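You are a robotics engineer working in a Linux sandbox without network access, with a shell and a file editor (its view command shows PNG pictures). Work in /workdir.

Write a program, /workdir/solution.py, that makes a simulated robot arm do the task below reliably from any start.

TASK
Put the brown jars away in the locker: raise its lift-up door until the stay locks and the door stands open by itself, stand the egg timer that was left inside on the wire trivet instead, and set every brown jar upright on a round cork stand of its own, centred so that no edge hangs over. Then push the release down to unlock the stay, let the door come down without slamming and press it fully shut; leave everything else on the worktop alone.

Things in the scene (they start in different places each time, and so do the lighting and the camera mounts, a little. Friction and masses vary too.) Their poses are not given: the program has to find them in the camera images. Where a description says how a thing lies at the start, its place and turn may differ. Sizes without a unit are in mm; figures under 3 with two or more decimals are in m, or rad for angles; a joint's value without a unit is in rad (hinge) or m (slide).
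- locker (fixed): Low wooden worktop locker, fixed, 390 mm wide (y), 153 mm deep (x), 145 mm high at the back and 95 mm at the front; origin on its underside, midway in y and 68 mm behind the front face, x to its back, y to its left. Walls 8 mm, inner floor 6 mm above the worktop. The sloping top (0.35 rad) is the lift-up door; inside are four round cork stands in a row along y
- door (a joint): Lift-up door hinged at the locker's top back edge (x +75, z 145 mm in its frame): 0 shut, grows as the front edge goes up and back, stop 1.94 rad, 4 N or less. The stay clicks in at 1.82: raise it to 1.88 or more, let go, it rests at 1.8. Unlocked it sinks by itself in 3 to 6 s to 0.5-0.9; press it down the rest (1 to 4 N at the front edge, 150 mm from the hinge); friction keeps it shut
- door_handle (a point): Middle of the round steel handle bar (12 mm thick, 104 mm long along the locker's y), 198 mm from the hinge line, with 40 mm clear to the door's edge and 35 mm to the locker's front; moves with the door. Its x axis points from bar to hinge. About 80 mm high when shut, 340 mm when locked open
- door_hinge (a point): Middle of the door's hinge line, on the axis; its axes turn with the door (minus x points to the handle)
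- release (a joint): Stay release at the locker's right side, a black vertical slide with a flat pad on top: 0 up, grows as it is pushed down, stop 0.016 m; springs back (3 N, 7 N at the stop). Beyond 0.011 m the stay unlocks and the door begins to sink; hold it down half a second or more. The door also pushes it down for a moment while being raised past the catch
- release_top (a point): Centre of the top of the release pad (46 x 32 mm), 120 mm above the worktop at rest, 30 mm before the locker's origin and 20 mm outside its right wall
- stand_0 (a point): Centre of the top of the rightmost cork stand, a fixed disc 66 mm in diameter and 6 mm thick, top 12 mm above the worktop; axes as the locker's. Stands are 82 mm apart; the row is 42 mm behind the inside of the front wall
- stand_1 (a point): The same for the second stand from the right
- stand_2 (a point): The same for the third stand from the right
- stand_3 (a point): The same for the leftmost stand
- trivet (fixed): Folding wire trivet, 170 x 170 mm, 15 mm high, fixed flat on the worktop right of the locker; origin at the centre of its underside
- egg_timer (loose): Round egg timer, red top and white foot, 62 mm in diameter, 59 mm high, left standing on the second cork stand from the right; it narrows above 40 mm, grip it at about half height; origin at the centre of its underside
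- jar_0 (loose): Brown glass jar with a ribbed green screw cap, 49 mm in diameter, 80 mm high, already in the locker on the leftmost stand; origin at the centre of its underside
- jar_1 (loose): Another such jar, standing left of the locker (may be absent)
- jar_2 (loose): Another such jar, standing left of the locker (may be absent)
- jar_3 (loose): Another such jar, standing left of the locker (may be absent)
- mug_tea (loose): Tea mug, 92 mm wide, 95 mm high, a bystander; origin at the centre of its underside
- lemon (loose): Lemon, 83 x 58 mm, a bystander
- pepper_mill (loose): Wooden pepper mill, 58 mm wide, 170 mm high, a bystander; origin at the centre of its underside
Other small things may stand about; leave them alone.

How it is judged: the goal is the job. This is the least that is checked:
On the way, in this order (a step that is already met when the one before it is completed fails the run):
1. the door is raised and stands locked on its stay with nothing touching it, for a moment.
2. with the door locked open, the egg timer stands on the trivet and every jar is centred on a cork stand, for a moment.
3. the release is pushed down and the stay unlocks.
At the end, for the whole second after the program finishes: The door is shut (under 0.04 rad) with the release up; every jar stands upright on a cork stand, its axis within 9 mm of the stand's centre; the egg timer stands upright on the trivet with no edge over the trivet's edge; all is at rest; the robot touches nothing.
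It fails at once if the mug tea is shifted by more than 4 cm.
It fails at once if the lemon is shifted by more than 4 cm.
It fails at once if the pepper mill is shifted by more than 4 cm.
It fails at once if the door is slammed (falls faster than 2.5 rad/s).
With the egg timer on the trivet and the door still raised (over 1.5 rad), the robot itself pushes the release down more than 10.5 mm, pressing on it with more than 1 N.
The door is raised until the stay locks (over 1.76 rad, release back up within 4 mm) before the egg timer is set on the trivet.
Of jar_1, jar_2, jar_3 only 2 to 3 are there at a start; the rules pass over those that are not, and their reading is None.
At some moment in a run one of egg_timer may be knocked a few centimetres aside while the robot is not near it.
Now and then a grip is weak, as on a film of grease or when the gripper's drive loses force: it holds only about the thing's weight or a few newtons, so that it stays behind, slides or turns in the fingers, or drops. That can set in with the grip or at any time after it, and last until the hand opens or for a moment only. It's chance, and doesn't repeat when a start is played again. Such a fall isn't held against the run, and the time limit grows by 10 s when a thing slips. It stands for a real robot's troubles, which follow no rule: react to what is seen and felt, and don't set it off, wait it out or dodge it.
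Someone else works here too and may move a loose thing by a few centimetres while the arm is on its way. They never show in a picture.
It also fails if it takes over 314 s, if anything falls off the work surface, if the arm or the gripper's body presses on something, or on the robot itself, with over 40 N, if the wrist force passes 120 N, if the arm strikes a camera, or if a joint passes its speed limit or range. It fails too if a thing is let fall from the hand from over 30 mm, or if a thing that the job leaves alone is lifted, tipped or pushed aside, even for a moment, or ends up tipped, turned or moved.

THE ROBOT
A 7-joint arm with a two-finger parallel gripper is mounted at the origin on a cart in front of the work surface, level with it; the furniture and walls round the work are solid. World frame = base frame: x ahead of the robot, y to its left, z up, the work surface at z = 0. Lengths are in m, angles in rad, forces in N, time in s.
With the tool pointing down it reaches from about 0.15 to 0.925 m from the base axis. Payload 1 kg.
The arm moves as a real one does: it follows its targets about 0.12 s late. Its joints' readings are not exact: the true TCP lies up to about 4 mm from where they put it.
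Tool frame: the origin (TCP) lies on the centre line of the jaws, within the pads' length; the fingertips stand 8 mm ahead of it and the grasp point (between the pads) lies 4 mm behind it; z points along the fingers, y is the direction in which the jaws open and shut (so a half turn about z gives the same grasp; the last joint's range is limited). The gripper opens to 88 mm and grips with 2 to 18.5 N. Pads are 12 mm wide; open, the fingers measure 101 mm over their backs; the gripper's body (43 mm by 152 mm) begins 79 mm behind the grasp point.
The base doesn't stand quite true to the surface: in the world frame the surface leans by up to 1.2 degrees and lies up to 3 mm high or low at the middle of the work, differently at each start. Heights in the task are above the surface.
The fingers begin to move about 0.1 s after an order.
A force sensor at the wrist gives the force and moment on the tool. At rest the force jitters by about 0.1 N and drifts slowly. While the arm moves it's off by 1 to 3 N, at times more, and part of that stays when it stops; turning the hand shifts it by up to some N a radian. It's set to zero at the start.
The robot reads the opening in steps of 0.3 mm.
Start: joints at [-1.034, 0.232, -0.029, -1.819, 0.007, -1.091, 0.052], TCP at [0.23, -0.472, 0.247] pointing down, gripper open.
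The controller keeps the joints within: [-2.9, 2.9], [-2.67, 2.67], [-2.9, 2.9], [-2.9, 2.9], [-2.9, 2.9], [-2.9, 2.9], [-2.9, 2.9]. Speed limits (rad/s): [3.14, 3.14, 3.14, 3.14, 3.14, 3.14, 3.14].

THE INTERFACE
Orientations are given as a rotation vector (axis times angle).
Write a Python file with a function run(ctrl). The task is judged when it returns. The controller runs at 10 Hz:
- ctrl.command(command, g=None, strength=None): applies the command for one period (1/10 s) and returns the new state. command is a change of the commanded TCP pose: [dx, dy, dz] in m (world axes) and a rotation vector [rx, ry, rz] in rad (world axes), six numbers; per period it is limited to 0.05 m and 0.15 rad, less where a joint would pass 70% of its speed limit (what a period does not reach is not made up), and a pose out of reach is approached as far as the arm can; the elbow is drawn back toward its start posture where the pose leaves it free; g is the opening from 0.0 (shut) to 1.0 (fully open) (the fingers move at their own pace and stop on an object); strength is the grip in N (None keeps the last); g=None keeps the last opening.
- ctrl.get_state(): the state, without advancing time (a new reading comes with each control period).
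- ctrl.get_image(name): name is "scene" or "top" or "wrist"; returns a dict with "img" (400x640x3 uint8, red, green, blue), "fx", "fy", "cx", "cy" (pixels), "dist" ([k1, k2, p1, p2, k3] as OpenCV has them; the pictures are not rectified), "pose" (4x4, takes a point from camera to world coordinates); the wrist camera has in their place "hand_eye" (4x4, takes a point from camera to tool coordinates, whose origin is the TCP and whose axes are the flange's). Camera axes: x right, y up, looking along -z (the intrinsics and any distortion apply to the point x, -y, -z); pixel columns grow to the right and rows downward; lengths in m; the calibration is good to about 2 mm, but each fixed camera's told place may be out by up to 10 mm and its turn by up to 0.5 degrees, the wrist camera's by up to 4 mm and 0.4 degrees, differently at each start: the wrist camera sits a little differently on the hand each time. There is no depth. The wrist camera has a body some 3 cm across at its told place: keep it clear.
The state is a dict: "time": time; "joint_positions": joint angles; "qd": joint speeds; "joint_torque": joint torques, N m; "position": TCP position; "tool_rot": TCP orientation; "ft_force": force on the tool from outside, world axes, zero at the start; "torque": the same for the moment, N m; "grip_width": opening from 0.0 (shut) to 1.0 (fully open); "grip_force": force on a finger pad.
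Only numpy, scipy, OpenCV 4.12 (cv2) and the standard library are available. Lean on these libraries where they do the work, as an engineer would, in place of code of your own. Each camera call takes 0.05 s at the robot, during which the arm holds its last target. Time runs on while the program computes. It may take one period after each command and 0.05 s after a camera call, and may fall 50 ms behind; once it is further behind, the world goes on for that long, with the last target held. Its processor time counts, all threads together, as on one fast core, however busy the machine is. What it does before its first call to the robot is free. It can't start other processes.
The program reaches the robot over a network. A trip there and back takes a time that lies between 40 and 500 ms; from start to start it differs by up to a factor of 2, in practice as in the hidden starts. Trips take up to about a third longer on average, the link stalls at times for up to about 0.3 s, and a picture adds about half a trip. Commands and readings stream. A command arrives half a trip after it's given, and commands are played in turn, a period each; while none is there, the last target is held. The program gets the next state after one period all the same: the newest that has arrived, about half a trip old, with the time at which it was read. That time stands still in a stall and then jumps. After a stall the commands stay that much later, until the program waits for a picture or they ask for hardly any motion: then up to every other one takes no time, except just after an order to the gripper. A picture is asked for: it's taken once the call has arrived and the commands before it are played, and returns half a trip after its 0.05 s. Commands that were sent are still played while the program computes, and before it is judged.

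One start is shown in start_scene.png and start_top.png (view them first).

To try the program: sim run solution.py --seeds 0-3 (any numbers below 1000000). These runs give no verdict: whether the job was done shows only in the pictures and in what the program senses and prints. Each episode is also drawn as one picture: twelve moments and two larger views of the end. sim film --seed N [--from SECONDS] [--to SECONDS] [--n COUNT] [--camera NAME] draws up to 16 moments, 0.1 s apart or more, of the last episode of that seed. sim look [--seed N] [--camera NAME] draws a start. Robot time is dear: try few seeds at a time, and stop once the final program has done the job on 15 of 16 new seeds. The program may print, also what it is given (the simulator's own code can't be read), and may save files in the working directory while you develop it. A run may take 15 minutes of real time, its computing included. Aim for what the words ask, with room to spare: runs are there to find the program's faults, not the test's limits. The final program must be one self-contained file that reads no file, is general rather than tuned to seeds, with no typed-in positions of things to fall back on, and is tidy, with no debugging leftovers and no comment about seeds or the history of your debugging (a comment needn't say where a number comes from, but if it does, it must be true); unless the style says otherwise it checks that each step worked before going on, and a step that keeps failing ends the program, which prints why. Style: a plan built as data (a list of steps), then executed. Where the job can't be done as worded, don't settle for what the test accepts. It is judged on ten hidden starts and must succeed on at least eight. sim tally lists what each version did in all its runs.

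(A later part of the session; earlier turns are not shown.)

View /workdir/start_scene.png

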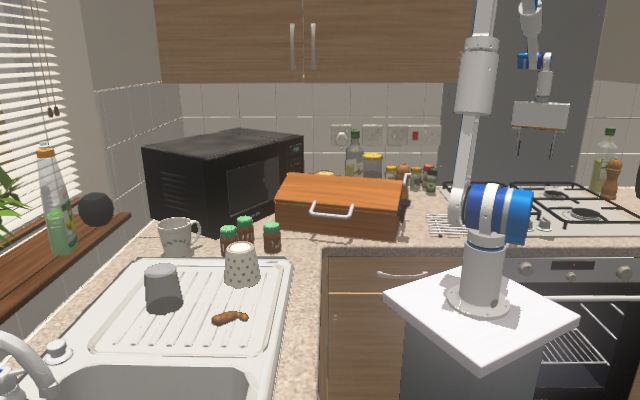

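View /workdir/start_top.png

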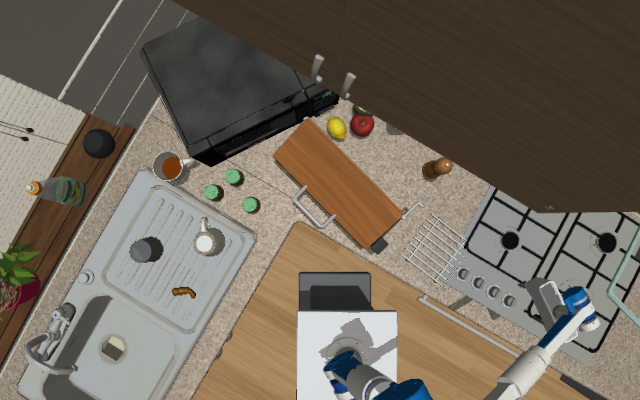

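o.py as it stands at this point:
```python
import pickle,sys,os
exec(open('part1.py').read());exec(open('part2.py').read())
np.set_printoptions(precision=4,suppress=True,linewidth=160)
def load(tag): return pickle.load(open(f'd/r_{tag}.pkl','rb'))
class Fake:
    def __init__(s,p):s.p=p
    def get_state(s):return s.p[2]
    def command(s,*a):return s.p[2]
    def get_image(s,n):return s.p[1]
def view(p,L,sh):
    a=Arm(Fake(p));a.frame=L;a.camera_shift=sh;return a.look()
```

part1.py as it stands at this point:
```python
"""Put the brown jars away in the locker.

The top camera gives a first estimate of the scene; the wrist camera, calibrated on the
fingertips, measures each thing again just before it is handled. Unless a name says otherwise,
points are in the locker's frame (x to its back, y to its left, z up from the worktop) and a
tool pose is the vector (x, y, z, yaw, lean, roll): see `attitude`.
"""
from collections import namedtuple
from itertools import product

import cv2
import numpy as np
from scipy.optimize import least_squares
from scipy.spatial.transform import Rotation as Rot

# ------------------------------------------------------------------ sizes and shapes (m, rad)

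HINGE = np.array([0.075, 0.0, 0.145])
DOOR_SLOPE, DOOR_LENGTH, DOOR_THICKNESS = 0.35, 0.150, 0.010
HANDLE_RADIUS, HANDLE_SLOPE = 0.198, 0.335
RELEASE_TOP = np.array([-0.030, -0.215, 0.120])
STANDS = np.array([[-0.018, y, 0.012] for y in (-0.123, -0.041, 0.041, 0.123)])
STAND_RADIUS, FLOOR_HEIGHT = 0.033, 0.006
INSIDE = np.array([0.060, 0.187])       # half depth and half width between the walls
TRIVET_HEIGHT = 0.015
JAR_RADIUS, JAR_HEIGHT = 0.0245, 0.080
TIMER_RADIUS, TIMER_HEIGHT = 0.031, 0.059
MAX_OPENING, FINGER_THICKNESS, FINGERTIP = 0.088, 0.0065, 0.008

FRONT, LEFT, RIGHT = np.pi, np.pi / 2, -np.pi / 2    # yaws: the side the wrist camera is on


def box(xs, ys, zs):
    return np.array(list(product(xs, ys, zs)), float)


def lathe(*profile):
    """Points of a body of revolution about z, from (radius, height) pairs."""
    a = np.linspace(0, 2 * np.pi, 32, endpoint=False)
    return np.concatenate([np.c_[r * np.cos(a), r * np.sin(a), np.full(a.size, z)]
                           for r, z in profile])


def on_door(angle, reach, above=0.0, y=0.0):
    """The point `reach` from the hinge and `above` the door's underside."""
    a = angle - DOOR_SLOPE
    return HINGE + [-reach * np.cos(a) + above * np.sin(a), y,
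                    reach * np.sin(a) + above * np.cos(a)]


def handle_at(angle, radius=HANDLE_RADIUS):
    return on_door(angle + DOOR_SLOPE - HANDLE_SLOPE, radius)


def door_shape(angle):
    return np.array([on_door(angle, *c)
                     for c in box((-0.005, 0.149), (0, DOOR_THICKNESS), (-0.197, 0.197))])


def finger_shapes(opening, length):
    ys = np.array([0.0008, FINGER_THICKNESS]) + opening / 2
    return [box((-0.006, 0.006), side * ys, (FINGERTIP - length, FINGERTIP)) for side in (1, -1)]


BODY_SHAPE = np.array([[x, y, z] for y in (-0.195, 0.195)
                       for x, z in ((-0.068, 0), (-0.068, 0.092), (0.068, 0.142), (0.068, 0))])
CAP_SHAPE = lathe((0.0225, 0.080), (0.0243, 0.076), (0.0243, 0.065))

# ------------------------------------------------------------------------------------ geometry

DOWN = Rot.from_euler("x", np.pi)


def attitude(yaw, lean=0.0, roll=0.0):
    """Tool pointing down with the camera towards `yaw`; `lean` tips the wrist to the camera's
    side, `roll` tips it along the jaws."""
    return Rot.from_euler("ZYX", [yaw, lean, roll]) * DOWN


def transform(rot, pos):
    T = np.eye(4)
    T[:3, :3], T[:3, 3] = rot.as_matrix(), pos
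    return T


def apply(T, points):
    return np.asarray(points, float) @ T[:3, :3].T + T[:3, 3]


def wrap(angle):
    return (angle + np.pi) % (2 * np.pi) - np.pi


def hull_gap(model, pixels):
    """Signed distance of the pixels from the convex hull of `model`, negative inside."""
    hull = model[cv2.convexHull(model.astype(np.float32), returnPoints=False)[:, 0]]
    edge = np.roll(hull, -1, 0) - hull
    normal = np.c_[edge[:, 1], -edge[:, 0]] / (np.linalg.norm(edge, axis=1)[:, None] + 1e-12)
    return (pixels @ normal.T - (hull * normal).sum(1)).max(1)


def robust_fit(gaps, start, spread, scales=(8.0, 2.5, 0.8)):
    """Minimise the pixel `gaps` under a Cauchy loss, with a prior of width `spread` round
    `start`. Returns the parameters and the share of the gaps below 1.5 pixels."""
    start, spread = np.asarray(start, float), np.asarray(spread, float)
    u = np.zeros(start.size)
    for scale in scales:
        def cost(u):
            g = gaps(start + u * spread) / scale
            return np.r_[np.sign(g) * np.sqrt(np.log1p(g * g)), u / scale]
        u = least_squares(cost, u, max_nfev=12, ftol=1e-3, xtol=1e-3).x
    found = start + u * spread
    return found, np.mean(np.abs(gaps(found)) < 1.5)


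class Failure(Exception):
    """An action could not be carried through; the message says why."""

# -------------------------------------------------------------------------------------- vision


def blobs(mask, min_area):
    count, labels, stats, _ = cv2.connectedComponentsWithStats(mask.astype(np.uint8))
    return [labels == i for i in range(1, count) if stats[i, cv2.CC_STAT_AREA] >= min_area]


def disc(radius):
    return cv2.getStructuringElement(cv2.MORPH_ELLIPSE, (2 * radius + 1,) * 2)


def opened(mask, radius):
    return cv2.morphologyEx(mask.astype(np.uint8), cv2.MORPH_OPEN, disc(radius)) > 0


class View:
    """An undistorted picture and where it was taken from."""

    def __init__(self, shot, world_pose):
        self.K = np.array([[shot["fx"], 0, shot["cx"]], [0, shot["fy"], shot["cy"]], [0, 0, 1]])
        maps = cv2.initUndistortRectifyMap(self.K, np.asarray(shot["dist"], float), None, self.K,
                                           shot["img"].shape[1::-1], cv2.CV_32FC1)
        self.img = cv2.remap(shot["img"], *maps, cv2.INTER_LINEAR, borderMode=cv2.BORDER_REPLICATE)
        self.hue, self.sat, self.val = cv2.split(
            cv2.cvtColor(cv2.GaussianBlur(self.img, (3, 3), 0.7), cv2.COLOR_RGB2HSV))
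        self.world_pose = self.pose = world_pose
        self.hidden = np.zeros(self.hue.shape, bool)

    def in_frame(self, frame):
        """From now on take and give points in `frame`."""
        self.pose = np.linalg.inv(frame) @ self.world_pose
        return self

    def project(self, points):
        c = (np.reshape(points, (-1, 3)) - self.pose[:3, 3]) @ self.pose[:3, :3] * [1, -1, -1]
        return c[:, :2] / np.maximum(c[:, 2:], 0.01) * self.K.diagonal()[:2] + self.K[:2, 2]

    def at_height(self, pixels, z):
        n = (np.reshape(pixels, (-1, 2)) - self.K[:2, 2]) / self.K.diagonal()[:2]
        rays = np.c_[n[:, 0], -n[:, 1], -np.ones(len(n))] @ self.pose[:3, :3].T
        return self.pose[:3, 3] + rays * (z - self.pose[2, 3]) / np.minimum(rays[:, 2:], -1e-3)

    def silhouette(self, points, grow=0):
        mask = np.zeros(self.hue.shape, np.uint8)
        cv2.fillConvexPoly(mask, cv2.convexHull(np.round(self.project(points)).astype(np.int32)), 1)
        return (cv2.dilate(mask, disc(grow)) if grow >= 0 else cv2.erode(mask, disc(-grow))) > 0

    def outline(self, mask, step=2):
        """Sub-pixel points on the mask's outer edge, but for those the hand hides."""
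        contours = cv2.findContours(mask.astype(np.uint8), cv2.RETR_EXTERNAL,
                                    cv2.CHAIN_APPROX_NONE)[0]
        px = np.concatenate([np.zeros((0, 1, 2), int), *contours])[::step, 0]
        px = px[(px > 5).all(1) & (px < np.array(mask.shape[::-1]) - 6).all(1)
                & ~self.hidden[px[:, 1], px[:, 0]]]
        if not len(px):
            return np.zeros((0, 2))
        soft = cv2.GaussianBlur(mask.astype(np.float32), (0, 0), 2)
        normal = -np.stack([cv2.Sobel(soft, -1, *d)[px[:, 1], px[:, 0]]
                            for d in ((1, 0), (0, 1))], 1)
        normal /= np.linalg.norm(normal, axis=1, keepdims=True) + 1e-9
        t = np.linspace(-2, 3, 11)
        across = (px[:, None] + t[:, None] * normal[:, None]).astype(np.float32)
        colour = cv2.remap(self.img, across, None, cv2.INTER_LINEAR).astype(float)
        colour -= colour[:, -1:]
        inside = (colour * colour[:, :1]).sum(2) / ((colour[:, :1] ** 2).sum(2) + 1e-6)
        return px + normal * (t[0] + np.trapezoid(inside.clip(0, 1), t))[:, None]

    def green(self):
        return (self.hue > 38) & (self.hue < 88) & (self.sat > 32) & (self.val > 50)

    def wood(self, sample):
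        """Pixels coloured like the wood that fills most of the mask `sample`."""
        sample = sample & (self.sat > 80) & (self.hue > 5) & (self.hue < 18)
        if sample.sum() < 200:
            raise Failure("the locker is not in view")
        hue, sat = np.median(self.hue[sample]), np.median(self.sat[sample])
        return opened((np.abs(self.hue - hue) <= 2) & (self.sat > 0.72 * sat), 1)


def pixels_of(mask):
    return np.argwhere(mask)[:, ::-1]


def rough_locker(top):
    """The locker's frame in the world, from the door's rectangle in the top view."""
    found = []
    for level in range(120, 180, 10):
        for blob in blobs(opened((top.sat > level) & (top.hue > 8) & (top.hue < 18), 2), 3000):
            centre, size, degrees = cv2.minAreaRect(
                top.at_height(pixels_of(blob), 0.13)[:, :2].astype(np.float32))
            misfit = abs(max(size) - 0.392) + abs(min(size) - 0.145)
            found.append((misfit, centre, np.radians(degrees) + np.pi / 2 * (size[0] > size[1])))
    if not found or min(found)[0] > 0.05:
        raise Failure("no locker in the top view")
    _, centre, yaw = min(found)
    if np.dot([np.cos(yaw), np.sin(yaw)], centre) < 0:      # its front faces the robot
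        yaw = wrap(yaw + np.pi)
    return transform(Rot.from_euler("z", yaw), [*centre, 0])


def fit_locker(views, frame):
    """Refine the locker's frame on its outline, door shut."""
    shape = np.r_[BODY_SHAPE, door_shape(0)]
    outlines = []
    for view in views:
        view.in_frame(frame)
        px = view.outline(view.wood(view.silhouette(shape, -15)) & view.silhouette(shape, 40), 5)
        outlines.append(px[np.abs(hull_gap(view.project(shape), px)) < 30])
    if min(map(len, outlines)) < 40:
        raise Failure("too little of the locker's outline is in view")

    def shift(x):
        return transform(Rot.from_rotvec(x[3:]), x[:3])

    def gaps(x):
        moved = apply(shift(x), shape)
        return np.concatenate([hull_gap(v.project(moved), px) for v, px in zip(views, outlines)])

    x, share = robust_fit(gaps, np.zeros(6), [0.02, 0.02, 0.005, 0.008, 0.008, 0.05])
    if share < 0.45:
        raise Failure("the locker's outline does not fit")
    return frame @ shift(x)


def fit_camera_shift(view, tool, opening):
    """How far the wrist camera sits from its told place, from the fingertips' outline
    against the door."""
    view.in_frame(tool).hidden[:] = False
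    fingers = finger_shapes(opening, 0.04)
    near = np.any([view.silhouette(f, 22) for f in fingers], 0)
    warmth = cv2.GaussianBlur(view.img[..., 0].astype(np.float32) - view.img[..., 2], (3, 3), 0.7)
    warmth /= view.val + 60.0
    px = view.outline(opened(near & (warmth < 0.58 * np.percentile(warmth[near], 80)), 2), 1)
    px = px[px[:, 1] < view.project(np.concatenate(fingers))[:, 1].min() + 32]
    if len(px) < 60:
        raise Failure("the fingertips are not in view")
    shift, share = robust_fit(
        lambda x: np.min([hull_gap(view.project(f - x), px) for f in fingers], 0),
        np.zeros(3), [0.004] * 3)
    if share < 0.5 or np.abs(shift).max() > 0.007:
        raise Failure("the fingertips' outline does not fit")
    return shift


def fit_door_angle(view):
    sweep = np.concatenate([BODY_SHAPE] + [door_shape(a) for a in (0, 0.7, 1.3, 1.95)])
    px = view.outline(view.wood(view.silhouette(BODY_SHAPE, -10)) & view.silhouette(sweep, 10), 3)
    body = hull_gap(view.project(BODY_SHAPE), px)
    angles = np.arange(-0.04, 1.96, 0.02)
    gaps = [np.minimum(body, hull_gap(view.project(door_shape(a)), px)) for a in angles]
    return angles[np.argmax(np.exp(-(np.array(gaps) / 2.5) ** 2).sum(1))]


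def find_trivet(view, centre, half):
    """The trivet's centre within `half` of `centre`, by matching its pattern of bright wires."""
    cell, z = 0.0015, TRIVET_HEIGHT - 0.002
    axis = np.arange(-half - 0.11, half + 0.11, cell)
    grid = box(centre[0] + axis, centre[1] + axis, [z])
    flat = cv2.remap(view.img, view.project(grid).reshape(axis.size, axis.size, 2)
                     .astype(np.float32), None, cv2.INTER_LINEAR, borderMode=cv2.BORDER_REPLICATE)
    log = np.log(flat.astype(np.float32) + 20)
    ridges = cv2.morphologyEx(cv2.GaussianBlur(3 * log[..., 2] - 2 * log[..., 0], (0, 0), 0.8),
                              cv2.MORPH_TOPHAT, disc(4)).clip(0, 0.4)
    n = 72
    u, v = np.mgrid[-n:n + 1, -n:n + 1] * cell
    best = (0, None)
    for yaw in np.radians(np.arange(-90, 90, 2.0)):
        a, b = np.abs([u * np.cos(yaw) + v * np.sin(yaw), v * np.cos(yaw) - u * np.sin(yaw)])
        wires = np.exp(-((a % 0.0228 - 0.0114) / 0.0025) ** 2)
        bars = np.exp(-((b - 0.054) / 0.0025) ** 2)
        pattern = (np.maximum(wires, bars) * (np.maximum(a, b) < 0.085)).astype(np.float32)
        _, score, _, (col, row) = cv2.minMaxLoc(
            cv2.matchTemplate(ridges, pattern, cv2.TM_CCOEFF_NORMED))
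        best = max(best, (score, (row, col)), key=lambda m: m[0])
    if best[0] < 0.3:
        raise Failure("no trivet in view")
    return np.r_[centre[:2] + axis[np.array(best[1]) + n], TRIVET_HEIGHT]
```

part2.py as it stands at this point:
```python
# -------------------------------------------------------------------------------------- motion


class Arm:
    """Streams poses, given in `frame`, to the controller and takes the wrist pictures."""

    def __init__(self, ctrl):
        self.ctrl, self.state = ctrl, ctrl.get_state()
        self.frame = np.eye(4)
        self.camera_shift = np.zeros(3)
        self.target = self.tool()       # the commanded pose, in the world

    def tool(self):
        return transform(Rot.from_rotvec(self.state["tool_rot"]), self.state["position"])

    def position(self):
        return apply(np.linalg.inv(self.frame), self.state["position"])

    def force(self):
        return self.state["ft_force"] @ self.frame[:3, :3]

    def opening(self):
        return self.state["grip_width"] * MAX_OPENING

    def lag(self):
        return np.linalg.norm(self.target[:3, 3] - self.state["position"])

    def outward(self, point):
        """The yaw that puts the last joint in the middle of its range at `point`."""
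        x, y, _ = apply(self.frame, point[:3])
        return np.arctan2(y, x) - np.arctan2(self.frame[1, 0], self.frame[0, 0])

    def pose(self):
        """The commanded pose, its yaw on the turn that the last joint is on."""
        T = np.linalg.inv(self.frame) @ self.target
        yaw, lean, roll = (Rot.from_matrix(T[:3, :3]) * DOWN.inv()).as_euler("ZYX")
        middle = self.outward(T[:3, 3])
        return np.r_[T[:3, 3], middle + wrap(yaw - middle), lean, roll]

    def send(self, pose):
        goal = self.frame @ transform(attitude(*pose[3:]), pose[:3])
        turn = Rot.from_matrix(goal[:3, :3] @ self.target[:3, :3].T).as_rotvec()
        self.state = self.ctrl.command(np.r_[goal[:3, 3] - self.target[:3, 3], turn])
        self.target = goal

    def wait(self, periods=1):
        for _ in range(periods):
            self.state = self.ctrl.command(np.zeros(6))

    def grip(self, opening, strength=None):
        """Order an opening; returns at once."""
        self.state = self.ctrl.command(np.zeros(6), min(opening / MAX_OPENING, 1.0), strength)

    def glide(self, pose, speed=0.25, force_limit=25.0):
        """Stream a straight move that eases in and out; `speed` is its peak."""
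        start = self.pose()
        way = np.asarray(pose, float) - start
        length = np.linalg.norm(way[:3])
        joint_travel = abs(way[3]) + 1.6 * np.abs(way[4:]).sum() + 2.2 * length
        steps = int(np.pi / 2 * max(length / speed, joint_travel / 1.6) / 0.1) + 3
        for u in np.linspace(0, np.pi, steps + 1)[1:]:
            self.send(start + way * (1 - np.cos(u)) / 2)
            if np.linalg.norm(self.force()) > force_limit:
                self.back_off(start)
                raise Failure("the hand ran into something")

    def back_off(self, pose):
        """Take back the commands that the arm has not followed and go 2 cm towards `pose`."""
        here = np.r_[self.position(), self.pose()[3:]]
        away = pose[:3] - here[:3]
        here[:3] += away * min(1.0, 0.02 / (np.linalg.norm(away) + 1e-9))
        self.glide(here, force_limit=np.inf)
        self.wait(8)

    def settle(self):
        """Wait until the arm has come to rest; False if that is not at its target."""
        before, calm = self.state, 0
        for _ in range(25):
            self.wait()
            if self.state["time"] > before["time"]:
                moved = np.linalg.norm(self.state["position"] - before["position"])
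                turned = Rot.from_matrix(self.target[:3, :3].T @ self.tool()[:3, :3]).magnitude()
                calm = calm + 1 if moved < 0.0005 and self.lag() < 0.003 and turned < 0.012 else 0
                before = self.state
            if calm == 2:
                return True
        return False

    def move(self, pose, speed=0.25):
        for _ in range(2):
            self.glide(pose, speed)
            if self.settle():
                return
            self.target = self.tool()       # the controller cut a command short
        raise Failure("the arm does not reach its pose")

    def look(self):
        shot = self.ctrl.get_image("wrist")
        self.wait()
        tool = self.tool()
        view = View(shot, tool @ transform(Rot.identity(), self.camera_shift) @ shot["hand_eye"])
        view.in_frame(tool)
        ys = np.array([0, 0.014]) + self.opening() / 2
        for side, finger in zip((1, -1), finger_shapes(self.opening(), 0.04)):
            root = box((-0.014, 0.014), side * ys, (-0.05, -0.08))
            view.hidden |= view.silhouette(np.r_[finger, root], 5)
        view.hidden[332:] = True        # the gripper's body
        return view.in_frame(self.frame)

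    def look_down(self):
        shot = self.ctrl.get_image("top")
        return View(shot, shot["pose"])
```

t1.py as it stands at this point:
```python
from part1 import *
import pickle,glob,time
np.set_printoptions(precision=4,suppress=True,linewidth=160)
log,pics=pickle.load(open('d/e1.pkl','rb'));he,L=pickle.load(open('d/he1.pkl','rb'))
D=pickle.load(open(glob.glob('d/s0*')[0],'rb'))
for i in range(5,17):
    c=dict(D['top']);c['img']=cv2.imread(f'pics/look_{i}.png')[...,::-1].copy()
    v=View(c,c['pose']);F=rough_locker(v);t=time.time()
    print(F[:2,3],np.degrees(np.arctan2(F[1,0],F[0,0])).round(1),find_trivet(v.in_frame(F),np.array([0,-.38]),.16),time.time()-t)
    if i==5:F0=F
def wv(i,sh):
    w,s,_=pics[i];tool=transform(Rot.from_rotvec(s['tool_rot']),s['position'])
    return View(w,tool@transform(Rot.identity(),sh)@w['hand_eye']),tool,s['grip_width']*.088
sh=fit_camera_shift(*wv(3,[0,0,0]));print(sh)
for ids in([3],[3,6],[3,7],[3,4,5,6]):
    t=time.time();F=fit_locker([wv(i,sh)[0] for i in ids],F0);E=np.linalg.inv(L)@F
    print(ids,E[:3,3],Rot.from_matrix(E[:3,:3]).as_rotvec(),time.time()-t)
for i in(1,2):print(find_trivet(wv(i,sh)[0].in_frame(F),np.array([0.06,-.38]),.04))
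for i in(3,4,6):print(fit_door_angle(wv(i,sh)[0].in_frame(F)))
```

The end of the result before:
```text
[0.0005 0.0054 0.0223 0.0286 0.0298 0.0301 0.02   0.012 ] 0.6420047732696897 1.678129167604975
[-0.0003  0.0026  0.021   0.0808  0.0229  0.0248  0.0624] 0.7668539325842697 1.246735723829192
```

```bash
cd /workdir; python - <<'E'
s=open('part1.py').read()
s=s.replace('''JAR_RADIUS, JAR_HEIGHT = 0.0245, 0.080
TIMER_RADIUS, TIMER_HEIGHT = 0.031, 0.059
''','')
s=s.replace('TRIVET_HEIGHT = 0.015','TRIVET_HALF, TRIVET_HEIGHT = 0.085, 0.015')
s=s.replace('''CAP_SHAPE = lathe((0.0225, 0.080), (0.0243, 0.076), (0.0243, 0.065))
''','''
# A kind of loose thing is known by its coloured top, whose shape is `top`.
Kind = namedtuple("Kind", "name radius height grip_height opening colour top")
JAR = Kind("jar", 0.0245, 0.080, 0.052, 0.076, "green",
           lathe((0.0215, 0.0805), (0.0232, 0.076), (0.0246, 0.063)))
TIMER = Kind("egg timer", 0.031, 0.059, 0.026, 0.086, "red",
             lathe((0.029, 0.022), (0.030, 0.032), (0.0298, 0.040), (0.022, 0.050), (0.012, 0.057)))
Thing = namedtuple("Thing", "kind centre axis")     # axis: from its underside to its top
UP = np.array([0.0, 0.0, 1.0])
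''')
s=s.replace('''        return (self.hue > 38) & (self.hue < 88) & (self.sat > 32) & (self.val > 50)
''','''        r, g, b = cv2.split(cv2.GaussianBlur(self.img, (3, 3), 0.7).astype(np.float32))
        return g - np.maximum(r, b) > 5 + 0.04 * g

    def red(self):
        return ((self.hue < 5) | (self.hue > 172)) & (self.sat > 90) & (self.val > 45)
''')
s=s.replace('''    def silhouette(self''','''    def shows(self, point, margin=25):
        u, v = np.round(self.project(point)[0]).astype(int)
        rows, cols = self.hidden.shape
        return margin < u < cols - margin and margin < v < rows - margin and not self.hidden[v, u]

    def silhouette(self''')
s+='''
def find_dark_walls(top):
    """Points on the tall black appliance left of the locker, from its foot in the top view."""
    dark = opened(top.val < 0.27 * np.median(top.val[top.silhouette(door_shape(0))]), 2)
    feet = top.at_height(pixels_of(dark), 0.01)
    feet = feet[(feet[:, 1] > 0.2) & (np.linalg.norm(feet, axis=1) < 0.6)]
    cells = np.unique(np.round(feet[:, :2] / 0.012), axis=0) * 0.012
    return np.concatenate([np.c_[cells, np.full(len(cells), z)] for z in np.arange(0, 0.31, 0.03)])


def placed(thing, points):
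    """The points, given about the centre of the thing's underside, where the thing is."""
    turn = Rot.align_vectors([thing.axis], [UP])[0]
    return turn.apply(points - UP * thing.kind.height / 2) + thing.centre


def solid(kind):
    return lathe(*[(kind.radius, z) for z in np.linspace(0, kind.height, 7)],
                 (kind.radius / 2, kind.height))


def find_things(view, kind, ground, region):
    """The things of this kind within `region`; `ground(point)` is the height they rest on."""
    mask = opened(getattr(view, kind.colour)() & ~view.hidden, 2)
    things = []
    for blob in blobs(mask, 60):
        for _ in range(3):      # tops may touch in the picture
            depth = cv2.distanceTransform(blob.astype(np.uint8), cv2.DIST_L2, 3)
            core = pixels_of(depth >= 0.9 * depth.max())
            pixel = core[len(core) // 2]
            top = view.at_height(pixel, kind.top[:, 2].mean())[0]
            top = view.at_height(pixel, kind.top[:, 2].mean() + ground(top))[0]
            scale = view.K[0, 0] / np.linalg.norm(top - view.pose[:3, 3])
            if depth.max() < 0.006 * scale or not region(top) or not view.shows(top, 12):
                break
            thing = fit_thing(view, kind, blob, pixel, ground)
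            if thing is None:
                break
            things.append(thing)
            blob = blob & ~view.silhouette(placed(thing, kind.top), 3)
    return things


def fit_thing(view, kind, blob, pixel, ground):
    """The pose in which the coloured top fills the blob round `pixel`, or None."""
    px = view.outline(blob)
    if len(px) < 12:
        return None
    top = view.at_height(pixel, kind.top[:, 2].mean())[0]
    top = view.at_height(pixel, kind.top[:, 2].mean() + ground(top))[0]
    base, share = robust_fit(lambda x: hull_gap(view.project(kind.top + x), px),
                             [top[0], top[1], ground(top)], [0.02, 0.02, 0.0004], (4.0, 1.5))
    thing = Thing(kind, base + UP * kind.height / 2, UP)
    shown = view.silhouette(placed(thing, kind.top)) & ~view.hidden
    return thing if blob[shown].mean() > 0.85 else None


def fit_held(view, thing):
    """Where a held thing is, given where it should be; None if it is not there."""
    kind, expected = thing.kind, placed(thing, thing.kind.top)
    mask = opened(getattr(view, kind.colour)() & view.silhouette(expected, 60), 2)
    if mask[view.silhouette(expected)].mean() < 0.2:
        return None
    px = view.outline(max(blobs(mask, 1), key=np.sum))
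    shift, _ = robust_fit(lambda x: hull_gap(view.project(expected + x), px),
                          np.zeros(3), [0.005] * 3, (10.0, 3.0))
    return thing._replace(centre=thing.centre + shift)

# ----------------------------------------------------------------------------------- clearance


def sheet(corner, u, v):
    """Points some 8 mm apart on the parallelogram spanned by u and v."""
    a, b = (np.linspace(0, 1, int(np.linalg.norm(w) / 0.008) + 2) for w in (u, v))
    return (np.asarray(corner) + a[:, None, None] * u + b[:, None] * v).reshape(-1, 3)


def locker_points(angle):
    """Points on the walls, the release, the door and its handle."""
    rims = [sheet([x, -0.195, z], [0, 0.39, 0], [0, 0, -z])
            for x, z in ((-0.068, 0.095), (-0.060, 0.095), (0.060, 0.145))]
    sides = [sheet([-0.068, y, 0.095], [0.136, 0, 0.05], [0, 0, -0.095])
             for y in (-0.195, -0.187, 0.187, 0.195)]
    pad = sheet(RELEASE_TOP - [0.023, 0.016, 0], [0.046, 0, 0], [0, 0.032, 0])
    door = sheet(on_door(angle, 0, y=-0.22), on_door(angle, DOOR_LENGTH) - HINGE, [0, 0.42, 0])
    handle = sheet(on_door(angle, 0.15, -0.004, -0.066),
                   on_door(angle, 0.055) - HINGE, [0, 0.132, 0])
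    return np.concatenate(rims + sides + [pad, door, handle])


def clearance(pose, opening, obstacles):
    """The least distance between the obstacle points and the hand, taken as boxes."""
    y = opening / 2 + 0.004
    boxes = np.array([[0, y, -0.036, 0.008, 0.004, 0.044], [0, -y, -0.036, 0.008, 0.004, 0.044],
                      [0, 0, -0.122, 0.022, 0.076, 0.040],            # body
                      [0.060, 0.006, -0.141, 0.028, 0.018, 0.018],    # camera
                      [0, 0, -0.245, 0.046, 0.046, 0.085]])           # wrist
    points = (obstacles - pose[:3]) @ attitude(*pose[3:]).as_matrix()
    excess = np.abs(points[:, None] - boxes[:, :3]) - boxes[:, 3:]
    return np.sqrt((excess.clip(0) ** 2).sum(2).min())

'''
open('part1.py','w').write(s)
s=open('part2.py').read()
s=s.replace('''            if np.linalg.norm(self.force()) > force_limit:
''','''            if np.linalg.norm(self.force()) > max(force_limit, load + 10):
''').replace('''        start = self.pose()
        way =''','''        start, load = self.pose(), np.linalg.norm(self.force())
        way =''')
s=s.replace('''    def look(self):''','''    def probe(self, pose, force, lead):
        """From rest, creep towards `pose` until pushed back with `force`; True if that happens.
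        The command never leads the last reading by more than `lead`, which bounds the force
        however late the readings are."""
        start, origin, rest = self.pose(), self.position(), self.force()
        way = np.asarray(pose, float) - start
        length = np.linalg.norm(way[:3])
        sent, deadline = 0.0, self.state["time"] + 3 + 1.2 * length / lead
        while self.state["time"] < deadline:
            done = np.dot(self.position() - origin, way[:3]) / length
            if np.dot(rest - self.force(), way[:3]) / length > force:
                self.send(start + way * min(sent, done + 0.0003) / length)
                return True
            if done > length - 0.001:
                return False
            sent = min(length, sent + lead / 3, max(sent, done + lead))
            self.send(start + way * sent / length)
        return True

    def await_fingers(self):
        """Wait until the fingers have moved and stopped; returns the opening."""
        first, before, calm = self.opening(), self.state, 0
        for _ in range(25):
            self.wait()
            if self.state["time"] > before["time"]:
                still = abs(self.state["grip_width"] - before["grip_width"]) < 0.008
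                calm = calm + 1 if still and abs(self.opening() - first) > 0.003 else 0
                before = self.state
            if calm == 2:
                break
        return self.opening()

    def look(self):''')
open('part2.py','w').write(s)
E
cat > part3.py <<'E'
# ------------------------------------------------------------------------------------- the job

LOCKED, RAISED = 1.80, 1.91             # door angles
TRAVEL_HEIGHT = 0.19
DOOR_VIEW = np.array([-0.09, 0, 0.35, FRONT, 0.4, 0])
CORNER = np.array([-0.04, -0.32, 0, 2.3, 0, 0])     # the way round the door's right edge
CENTRED = 0.005                         # a jar this near the middle of a stand is left there
ON_TRIVET = 0.030                       # likewise the egg timer, on the trivet


def raised(pose, height):
    return pose + np.r_[0, 0, height, 0, 0, 0]


def at_height(pose, z):
    return raised(pose, z - pose[2])


def apart(a, b):
    return np.linalg.norm(a[:2] - b[:2])


def in_locker(point):
    return bool((np.abs(point[:2]) < INSIDE).all())


class Job:
    """What is known of the scene, and the actions and checks that the plan is made of."""

    def __init__(self, ctrl):
        self.arm = Arm(ctrl)
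        top = self.arm.look_down()
        self.arm.frame = self.top_frame = rough_locker(top)
        top.in_frame(self.top_frame)
        self.door = 0.0
        self.trivet = find_trivet(top, np.array([0, -0.38]), 0.16)
        self.walls = find_dark_walls(top)
        self.things = [Thing(TIMER, STANDS[1] + UP * TIMER.height / 2, UP),
                       Thing(JAR, STANDS[3] + UP * JAR.height / 2, UP),
                       *find_things(top, JAR, self.ground, self.in_reach)]
        self.jar_count = len(self.known(JAR))
        if not 2 <= self.jar_count <= len(STANDS):
            raise Failure(f"{self.jar_count - 1} jars are seen beside the locker")

    # ---- what is where

    def ground(self, point):
        if in_locker(point):
            on_stand = min(apart(point, stand) for stand in STANDS) < STAND_RADIUS
            return STANDS[0, 2] if on_stand else FLOOR_HEIGHT
        return TRIVET_HEIGHT if apart(point, self.trivet) < TRIVET_HALF else 0.0

    def in_reach(self, point):
        """Whether a thing of ours can be there; others like it stand behind the locker."""
        return (in_locker(point) or apart(point, self.trivet) < 0.15
                or (-0.45 < point[0] < 0.04 and -0.5 < point[1] < 0.5))

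    def known(self, kind):
        return [thing for thing in self.things if thing.kind is kind]

    def observe(self):
        """Bring what is known of the things in the wrist camera's view up to date."""
        view = self.arm.look()
        seen = [thing for kind in (JAR, TIMER)
                for thing in find_things(view, kind, self.ground, self.in_reach)]
        self.things = seen + [
            old for old in self.things if not view.shows(old.centre + old.axis * 0.03, 40)
            and not any(new.kind is old.kind and (old.kind is TIMER
                        or apart(new.centre, old.centre) < 0.04) for new in seen)]
        print('   obs',round(self.arm.state['time'],1),[(t.kind.name[0],(t.centre*1000).round(1).tolist()) for t in seen])#D
        return seen

    def look_again(self, thing):
        seen = [new for new in self.observe()
                if new.kind is thing.kind and apart(new.centre, thing.centre) < 0.08]
        if not seen:
            raise Failure(f"the {thing.kind.name} is not where it was")
        return min(seen, key=lambda new: apart(new.centre, thing.centre))

    def stand_of(self, jar):
        """The index of the stand that the jar is centred on, or None."""
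        return next((i for i, stand in enumerate(STANDS)
                     if apart(jar.centre, stand) < CENTRED and jar.axis[2] > 0.99), None)

    def obstacles(self, but):
        others = [placed(t, solid(t.kind)) for t in self.things
                  if t.kind is not but.kind or apart(t.centre, but.centre) > 0.02]
        points = np.concatenate([locker_points(self.door), self.walls, *others])
        return points[np.linalg.norm(points[:, :2] - but.centre[:2], axis=1) < 0.25]

    # ---- moving about

    def travel(self, goal, speed=0.3):
        """Go to `goal` above everything that stands on the worktop."""
        arm, start = self.arm, self.arm.pose()
        height = max(TRAVEL_HEIGHT, goal[2], 0.31 if 0.2 < self.door < 1.7 else 0)
        if start[2] < height - 0.04 or start[2] < TRAVEL_HEIGHT - 0.03:
            arm.glide(at_height(start, height), speed)
        if (start[1] < -0.2) != (goal[1] < -0.2):
            arm.glide(at_height(CORNER, height), speed)
        if goal[2] < height - 0.04:
            arm.glide(at_height(goal, height), speed)
        arm.move(goal, speed)

    def recover(self):
        """After a failed action: let go of whatever is held, gently, and rise."""
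        arm = self.arm
        arm.wait(5)
        arm.target = arm.tool()
        arm.glide(at_height(arm.pose(), max(arm.pose()[2], TRAVEL_HEIGHT)), 0.1)

    # ---- the locker and its door

    def measure_locker(self):
        arm = self.arm
        arm.glide([-0.07, -0.2, 0.26, 0.5, 0, 0], 0.3)
        arm.move([-0.06, 0, 0.26, FRONT, 0, 0], 0.3)
        arm.camera_shift += fit_camera_shift(arm.look(), arm.tool(), arm.opening())
        above = arm.look()
        arm.frame = fit_locker([above], arm.frame)
        arm.move(self.handle_pose(0, 0.12))
        arm.frame = fit_locker([above, arm.look()], arm.frame)
        _dbg.update(L=arm.frame,sh=arm.camera_shift);print('   shift',arm.camera_shift,'L',arm.frame[:3,3],Rot.from_matrix(arm.frame[:3,:3]).as_rotvec(),'trivet',self.trivet)#D

    @staticmethod
    def handle_pose(angle, back=0.0):
        """Jaws across the bar, from above and in front, or `back` short of that."""
        turn = (LEFT, 0, -0.7)
        return np.r_[handle_at(angle) + attitude(*turn).apply([0, 0, 0.006 - back]), turn]

    def raise_door(self):
        arm = self.arm
        arm.grip(0.044, 15)
        arm.move(self.handle_pose(self.door, 0.035))
        if arm.probe(self.handle_pose(self.door), 8, 0.006):
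            arm.move(self.handle_pose(self.door, 0.08))
            raise Failure("the fingers struck the handle")
        arm.grip(0)
        angle = self.door
        if arm.await_fingers() > 0.008:
            while angle < RAISED and arm.opening() > 0.006 and np.linalg.norm(arm.force()) < 30:
                if arm.lag() < 0.03:
                    angle = min(RAISED, angle + (0.03 if 0.1 < angle < 1.7 else 0.015))
                arm.send(self.handle_pose(angle))
            arm.settle()
            if angle == RAISED:
                angle = LOCKED + 0.04
                arm.move(self.handle_pose(angle), 0.05)
        arm.grip(0.044)
        arm.await_fingers()
        arm.glide(self.handle_pose(angle, 0.09))

    def measure_door(self):
        """The angle at which the door comes to rest."""
        self.arm.grip(MAX_OPENING)
        self.travel(DOOR_VIEW)
        for _ in range(8):
            before, self.door = self.door, fit_door_angle(self.arm.look())
            print('   door',self.door)#D
            if abs(self.door - before) < 0.03:
                break
            self.arm.wait(5)
        return self.door

    def door_is_locked(self):
        self.door = RAISED
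        return self.measure_door() > LOCKED - 0.07

    def push_release(self):
        arm = self.arm
        touch = np.r_[RELEASE_TOP + [0, -0.003, FINGERTIP + 0.002], RIGHT, 0.3, 0]
        arm.grip(0, 15)
        self.travel(raised(touch, 0.007))
        arm.probe(raised(touch, -0.025), 9, 0.002)
        print('   release',arm.position()-touch[:3],arm.force())#D
        arm.wait(12)
        arm.glide(raised(touch, 0.03), 0.1)
        self.door = 1.0

    def door_has_sunk(self):
        return self.measure_door() < 1.1

    def press_door_shut(self):
        def press(angle):
            return np.r_[on_door(angle, 0.13, DOOR_THICKNESS) + UP * (FINGERTIP + 0.002),
                         FRONT, 0, 0]

        arm = self.arm
        arm.grip(0, 15)
        angle = max(self.door, 0) + 0.15
        arm.move(press(angle))
        rest = arm.force()
        while angle > 0.07 and arm.force()[2] - rest[2] < 15:
            if arm.lag() < 0.015:
                angle = max(0.07, angle - 0.025)
            arm.send(press(angle))
        arm.settle()
        arm.probe(press(-0.07), 8, 0.002)
        print('   shut',arm.position()-press(0)[:3],arm.force())#D
        arm.wait(3)
        arm.glide(raised(press(0), 0.03), 0.1)
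        self.door = 0.0

    def door_is_shut(self):
        return self.measure_door() < 0.03

    # ---- picking and placing

    def choose_grasp(self, thing):
        """The grasp from above that keeps the hand clearest of everything else."""
        obstacles = self.obstacles(thing)
        point = thing.centre + UP * (thing.kind.grip_height - thing.kind.height / 2)
        middle = self.arm.outward(point)
        liked = RIGHT if point[1] < -0.2 else FRONT
        options = []
        for yaw, lean in product(liked + np.radians(np.arange(-300, 301, 12)), (0, 0.12, 0.25)):
            if abs(yaw - middle) < 2.78 and abs(yaw - liked) <= np.pi:
                pose = np.r_[point, yaw, lean, 0]
                room = min(clearance(raised(pose, z), thing.kind.opening, obstacles)
                           for z in (0, 0.06))
                options.append((min(room, 0.02) - 0.004 * abs(yaw - liked) - 0.015 * lean,
                                room, pose))
        _, room, pose = max(options, key=lambda option: option[0])
        if room < 0.002:
            raise Failure(f"there is no room to grasp the {thing.kind.name}")
        print('   grasp',pose,room)#D
        return pose

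    def pick(self, thing):
        """Lift the thing; returns it in the tool's frame."""
        arm, kind = self.arm, thing.kind
        arm.grip(kind.opening, 18)
        above = kind.height - kind.grip_height + FINGERTIP + 0.015
        self.travel(at_height(self.choose_grasp(thing), 0.17))
        thing = self.look_again(thing)
        for _ in range(3):
            grasp = self.choose_grasp(thing)
            if apart(grasp, arm.pose()) > 0.015 or abs(grasp[3] - arm.pose()[3]) > 0.3:
                arm.glide(at_height(arm.pose(), 0.17))
                arm.glide(at_height(grasp, 0.17))
            arm.move(raised(grasp, above), 0.15)
            before, thing = thing, self.look_again(thing)
            if apart(before.centre, thing.centre) < 0.006:
                break
        else:
            raise Failure(f"the {kind.name} keeps moving")
        grasp[:2] += (thing.centre - before.centre)[:2]
        if arm.probe(grasp, 6, 0.006):
            raise Failure(f"the fingers struck something beside the {kind.name}")
        arm.grip(0)
        width = arm.await_fingers()
        print('   width',width,arm.force(),arm.state['grip_force'])#D
        self.things = [t for t in self.things if t is not thing]
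        tool = attitude(*grasp[3:]).inv()
        held = Thing(kind, tool.apply(thing.centre - grasp[:3]), tool.apply(thing.axis))
        arm.move(raised(grasp, 0.015), 0.08)
        if self.check_held(held) is None:
            self.things.append(thing)
            self.let_go(kind)
            raise Failure(f"the {kind.name} stayed behind")
        return held

    def check_held(self, held):
        if self.arm.opening() < 1.6 * held.kind.radius:
            return None
        found = fit_held(self.arm.look().in_frame(self.arm.tool()), held)
        print('   held',found and (found.centre-held.centre)*1000,self.arm.opening(),self.arm.force(),self.arm.state['grip_force'])#D
        return found

    def let_go(self, kind):
        self.arm.grip(kind.opening)
        self.arm.await_fingers()

    def place(self, held, spot, yaw, via=()):
        """Carry the held thing over the `via` points and stand it on `spot`."""
        arm, kind = self.arm, held.kind
        turn = (yaw, *arm.pose()[4:])

        def pose_for(thing):
            return np.r_[spot + UP * kind.height / 2 - attitude(*turn).apply(thing.centre), turn]

        height = 0.135 + kind.grip_height
        arm.glide(at_height(arm.pose(), height), 0.2)
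        for point in via:
            arm.glide(at_height(point, height), 0.2)
        arm.glide(at_height(pose_for(held), height), 0.2)
        arm.move(raised(pose_for(held), 0.025), 0.2)
        held = self.check_held(held)
        if held is None:
            self.let_go(kind)
            raise Failure(f"the {kind.name} slipped from the fingers")
        goal = pose_for(held)
        arm.move(raised(goal, 0.006), 0.1)
        hit=arm.probe(raised(goal, -0.008), 3, 0.0018)
        print('   placed',hit,(arm.position()-goal[:3])*1000,arm.force())#D
        self.let_go(kind)
        self.things.append(Thing(kind, spot + UP * kind.height / 2, UP))
        arm.glide(raised(arm.pose(), 0.04), 0.1)

    def search(self, kind, count):
        """Look round until `count` things of the kind are known."""
        for point in ([-0.02, 0], [-0.13, 0.2], [0.03, -0.33]):
            if len(self.known(kind)) == count:
                return
            self.travel(np.r_[point, 0.24, RIGHT if point[1] < -0.2 else FRONT, 0, 0])
            self.observe()
        if len(self.known(kind)) != count:
            raise Failure(f"{len(self.known(kind))} of {count} found of the kind {kind.name}")

    def move_timer(self):
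        self.search(TIMER, 1)
        timer = self.known(TIMER)[0]
        if apart(timer.centre, self.trivet) > ON_TRIVET:
            self.place(self.pick(timer), self.trivet, RIGHT,
                       [CORNER] if timer.centre[1] > -0.2 else [])

    def measure_trivet(self):
        self.arm.grip(MAX_OPENING)
        self.arm.move(np.r_[self.trivet[:2], 0.2, RIGHT, 0, 0], 0.3)
        self.trivet = find_trivet(self.arm.look(), self.trivet, 0.035)

    def timer_is_on_trivet(self):
        self.travel(np.r_[self.trivet[:2], 0.17, RIGHT, 0, 0])
        return any(t.kind is TIMER and apart(t.centre, self.trivet) < ON_TRIVET and t.axis[2] > 0.99
                   for t in self.observe())

    def put_jar_away(self):
        """Move one jar that is not centred on a stand, those in the locker first."""
        self.search(JAR, self.jar_count)
        jars = self.known(JAR)
        loose = [jar for jar in jars if self.stand_of(jar) is None]
        if not loose:
            return
        jar = min(loose, key=lambda jar: (not in_locker(jar.centre), jar.centre[1]))
        free = [stand for stand in STANDS if all(other is jar or apart(other.centre, stand) > 0.06
                                                 for other in jars)]
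        if not free:
            raise Failure("no stand is free")
        if in_locker(jar.centre):
            stand, via = min(free, key=lambda stand: apart(stand, jar.centre)), []
        else:
            stand, via = free[0], [np.array([-0.03, 0.06, 0, FRONT, 0, 0])]
        self.place(self.pick(jar), stand, FRONT, via)
        self.arm.move(np.r_[stand[0], 0.6 * stand[1], 0.17, FRONT, 0, 0])
        self.observe()

    def jars_are_away(self, count):
        return len({self.stand_of(jar) for jar in self.known(JAR)} - {None}) >= count

    def locker_is_stocked(self):
        self.travel(np.array([-0.02, 0, 0.2, FRONT, 0, 0]))
        self.observe()
        return self.jars_are_away(self.jar_count)


# ------------------------------------------------------------------------------------ the plan

Step = namedtuple("Step", "name action check", defaults=[lambda: True])
TRIES = 4


def make_plan(job):
    return [
        Step("measure the trivet", job.measure_trivet),
        Step("measure the locker", job.measure_locker),
        Step("raise the door until it locks", job.raise_door, job.door_is_locked),
        Step("stand the egg timer on the trivet", job.move_timer, job.timer_is_on_trivet),
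        *[Step(f"have {n} jars on stands", job.put_jar_away, partial(job.jars_are_away, n))
          for n in range(2, job.jar_count + 1)],
        Step("see that every jar is still centred", job.put_jar_away, job.locker_is_stocked),
        Step("see that the egg timer is still on the trivet", job.move_timer, job.timer_is_on_trivet),
        Step("push the release", job.push_release, job.door_has_sunk),
        Step("press the door shut", job.press_door_shut, job.door_is_shut),
        Step("leave the egg timer on the trivet", job.move_timer, job.timer_is_on_trivet),
    ]


def execute(job, step):
    for _ in range(TRIES):
        try:
            step.action()
            if step.check():
                print(f"{job.arm.state['time']:5.1f} s  done: {step.name}")
                return
            reason = "the check afterwards failed"
        except Failure as failure:
            reason = str(failure)
            job.recover()
        print(f"{job.arm.state['time']:5.1f} s  not done: {step.name}: {reason}")
    raise Failure(f"could not {step.name} in {TRIES} tries: {reason}")


def run(ctrl):
    try:
        job = Job(ctrl)
        for step in make_plan(job):
            execute(job, step)
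    except Failure as failure:
        print(f"Stopped: {failure}")
E
sed -i 's/^from itertools import product/from functools import partial\nfrom itertools import product/' part1.py
sed -i '1a _dbg={}' rec.py
cat > mk.sh <<'E'
cat part1.py part2.py part3.py rec.py > dev.py
cat part1.py part2.py part3.py | grep -v '#D$' | sed 's/hit=//' > solution.py
E
sh mk.sh; cat > t4.py <<'E'
from o import *
import glob,time
exec(open('part3.py').read())
D=pickle.load(open(glob.glob('d/s0*')[0],'rb'));out=[]
for i in range(5,17):
    c=dict(D['top']);c['img']=cv2.imread(f'pics/look_{i}.png')[...,::-1].copy()
    j=Job(Fake(['top',c,D['s']]));j.door=1.8;print(i,j.jar_count,len(j.walls))
    v=View(c,c['pose']).in_frame(j.top_frame);im=v.img[...,::-1].copy()
    for p in v.project(j.walls[j.walls[:,2]==0]):cv2.circle(im,tuple(p.round().astype(int)),0,(0,0,255))
    for t in j.known(JAR):
        t0=time.time();g=j.choose_grasp(t)
        for sh in(box((-.022,.022),(-.076,.076),[-.083]),box((.055,.085),(-.015,.015),[-.14])):
            P=attitude(*g[3:]).apply(sh)+g[:3];P[:,2]=.05
            cv2.polylines(im,[cv2.convexHull(v.project(P).round().astype('i4'))],True,(255,255,0))
    out.append(cv2.resize(im[90:270,140:400],None,fx=1.8,fy=1.8))
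print(time.time()-t0)
cv2.imwrite('m.png',np.vstack([np.hstack(out[i:i+4]) for i in range(0,12,4)]))
E
python t4.py
```

View /workdir/m.png

```text
5 3 2145
   grasp [-0.018   0.123   0.064   3.1416  0.      0.    ] 0.018000000000000006
   grasp [-0.1976  0.1795  0.052   3.1416  0.      0.    ] 0.0296114565584668
   grasp [-0.1866  0.0796  0.052   3.1416  0.      0.    ] 0.029611456558466812
Traceback (most recent call last):
  File "/workdir/t4.py", line 7, in <module>
    j=Job(Fake(['top',c,D['s']]));j.door=1.8;print(i,j.jar_count,len(j.walls))
  File "<string>", line 43, in __init__
o.Failure: 0 jars are seen beside the locker
```

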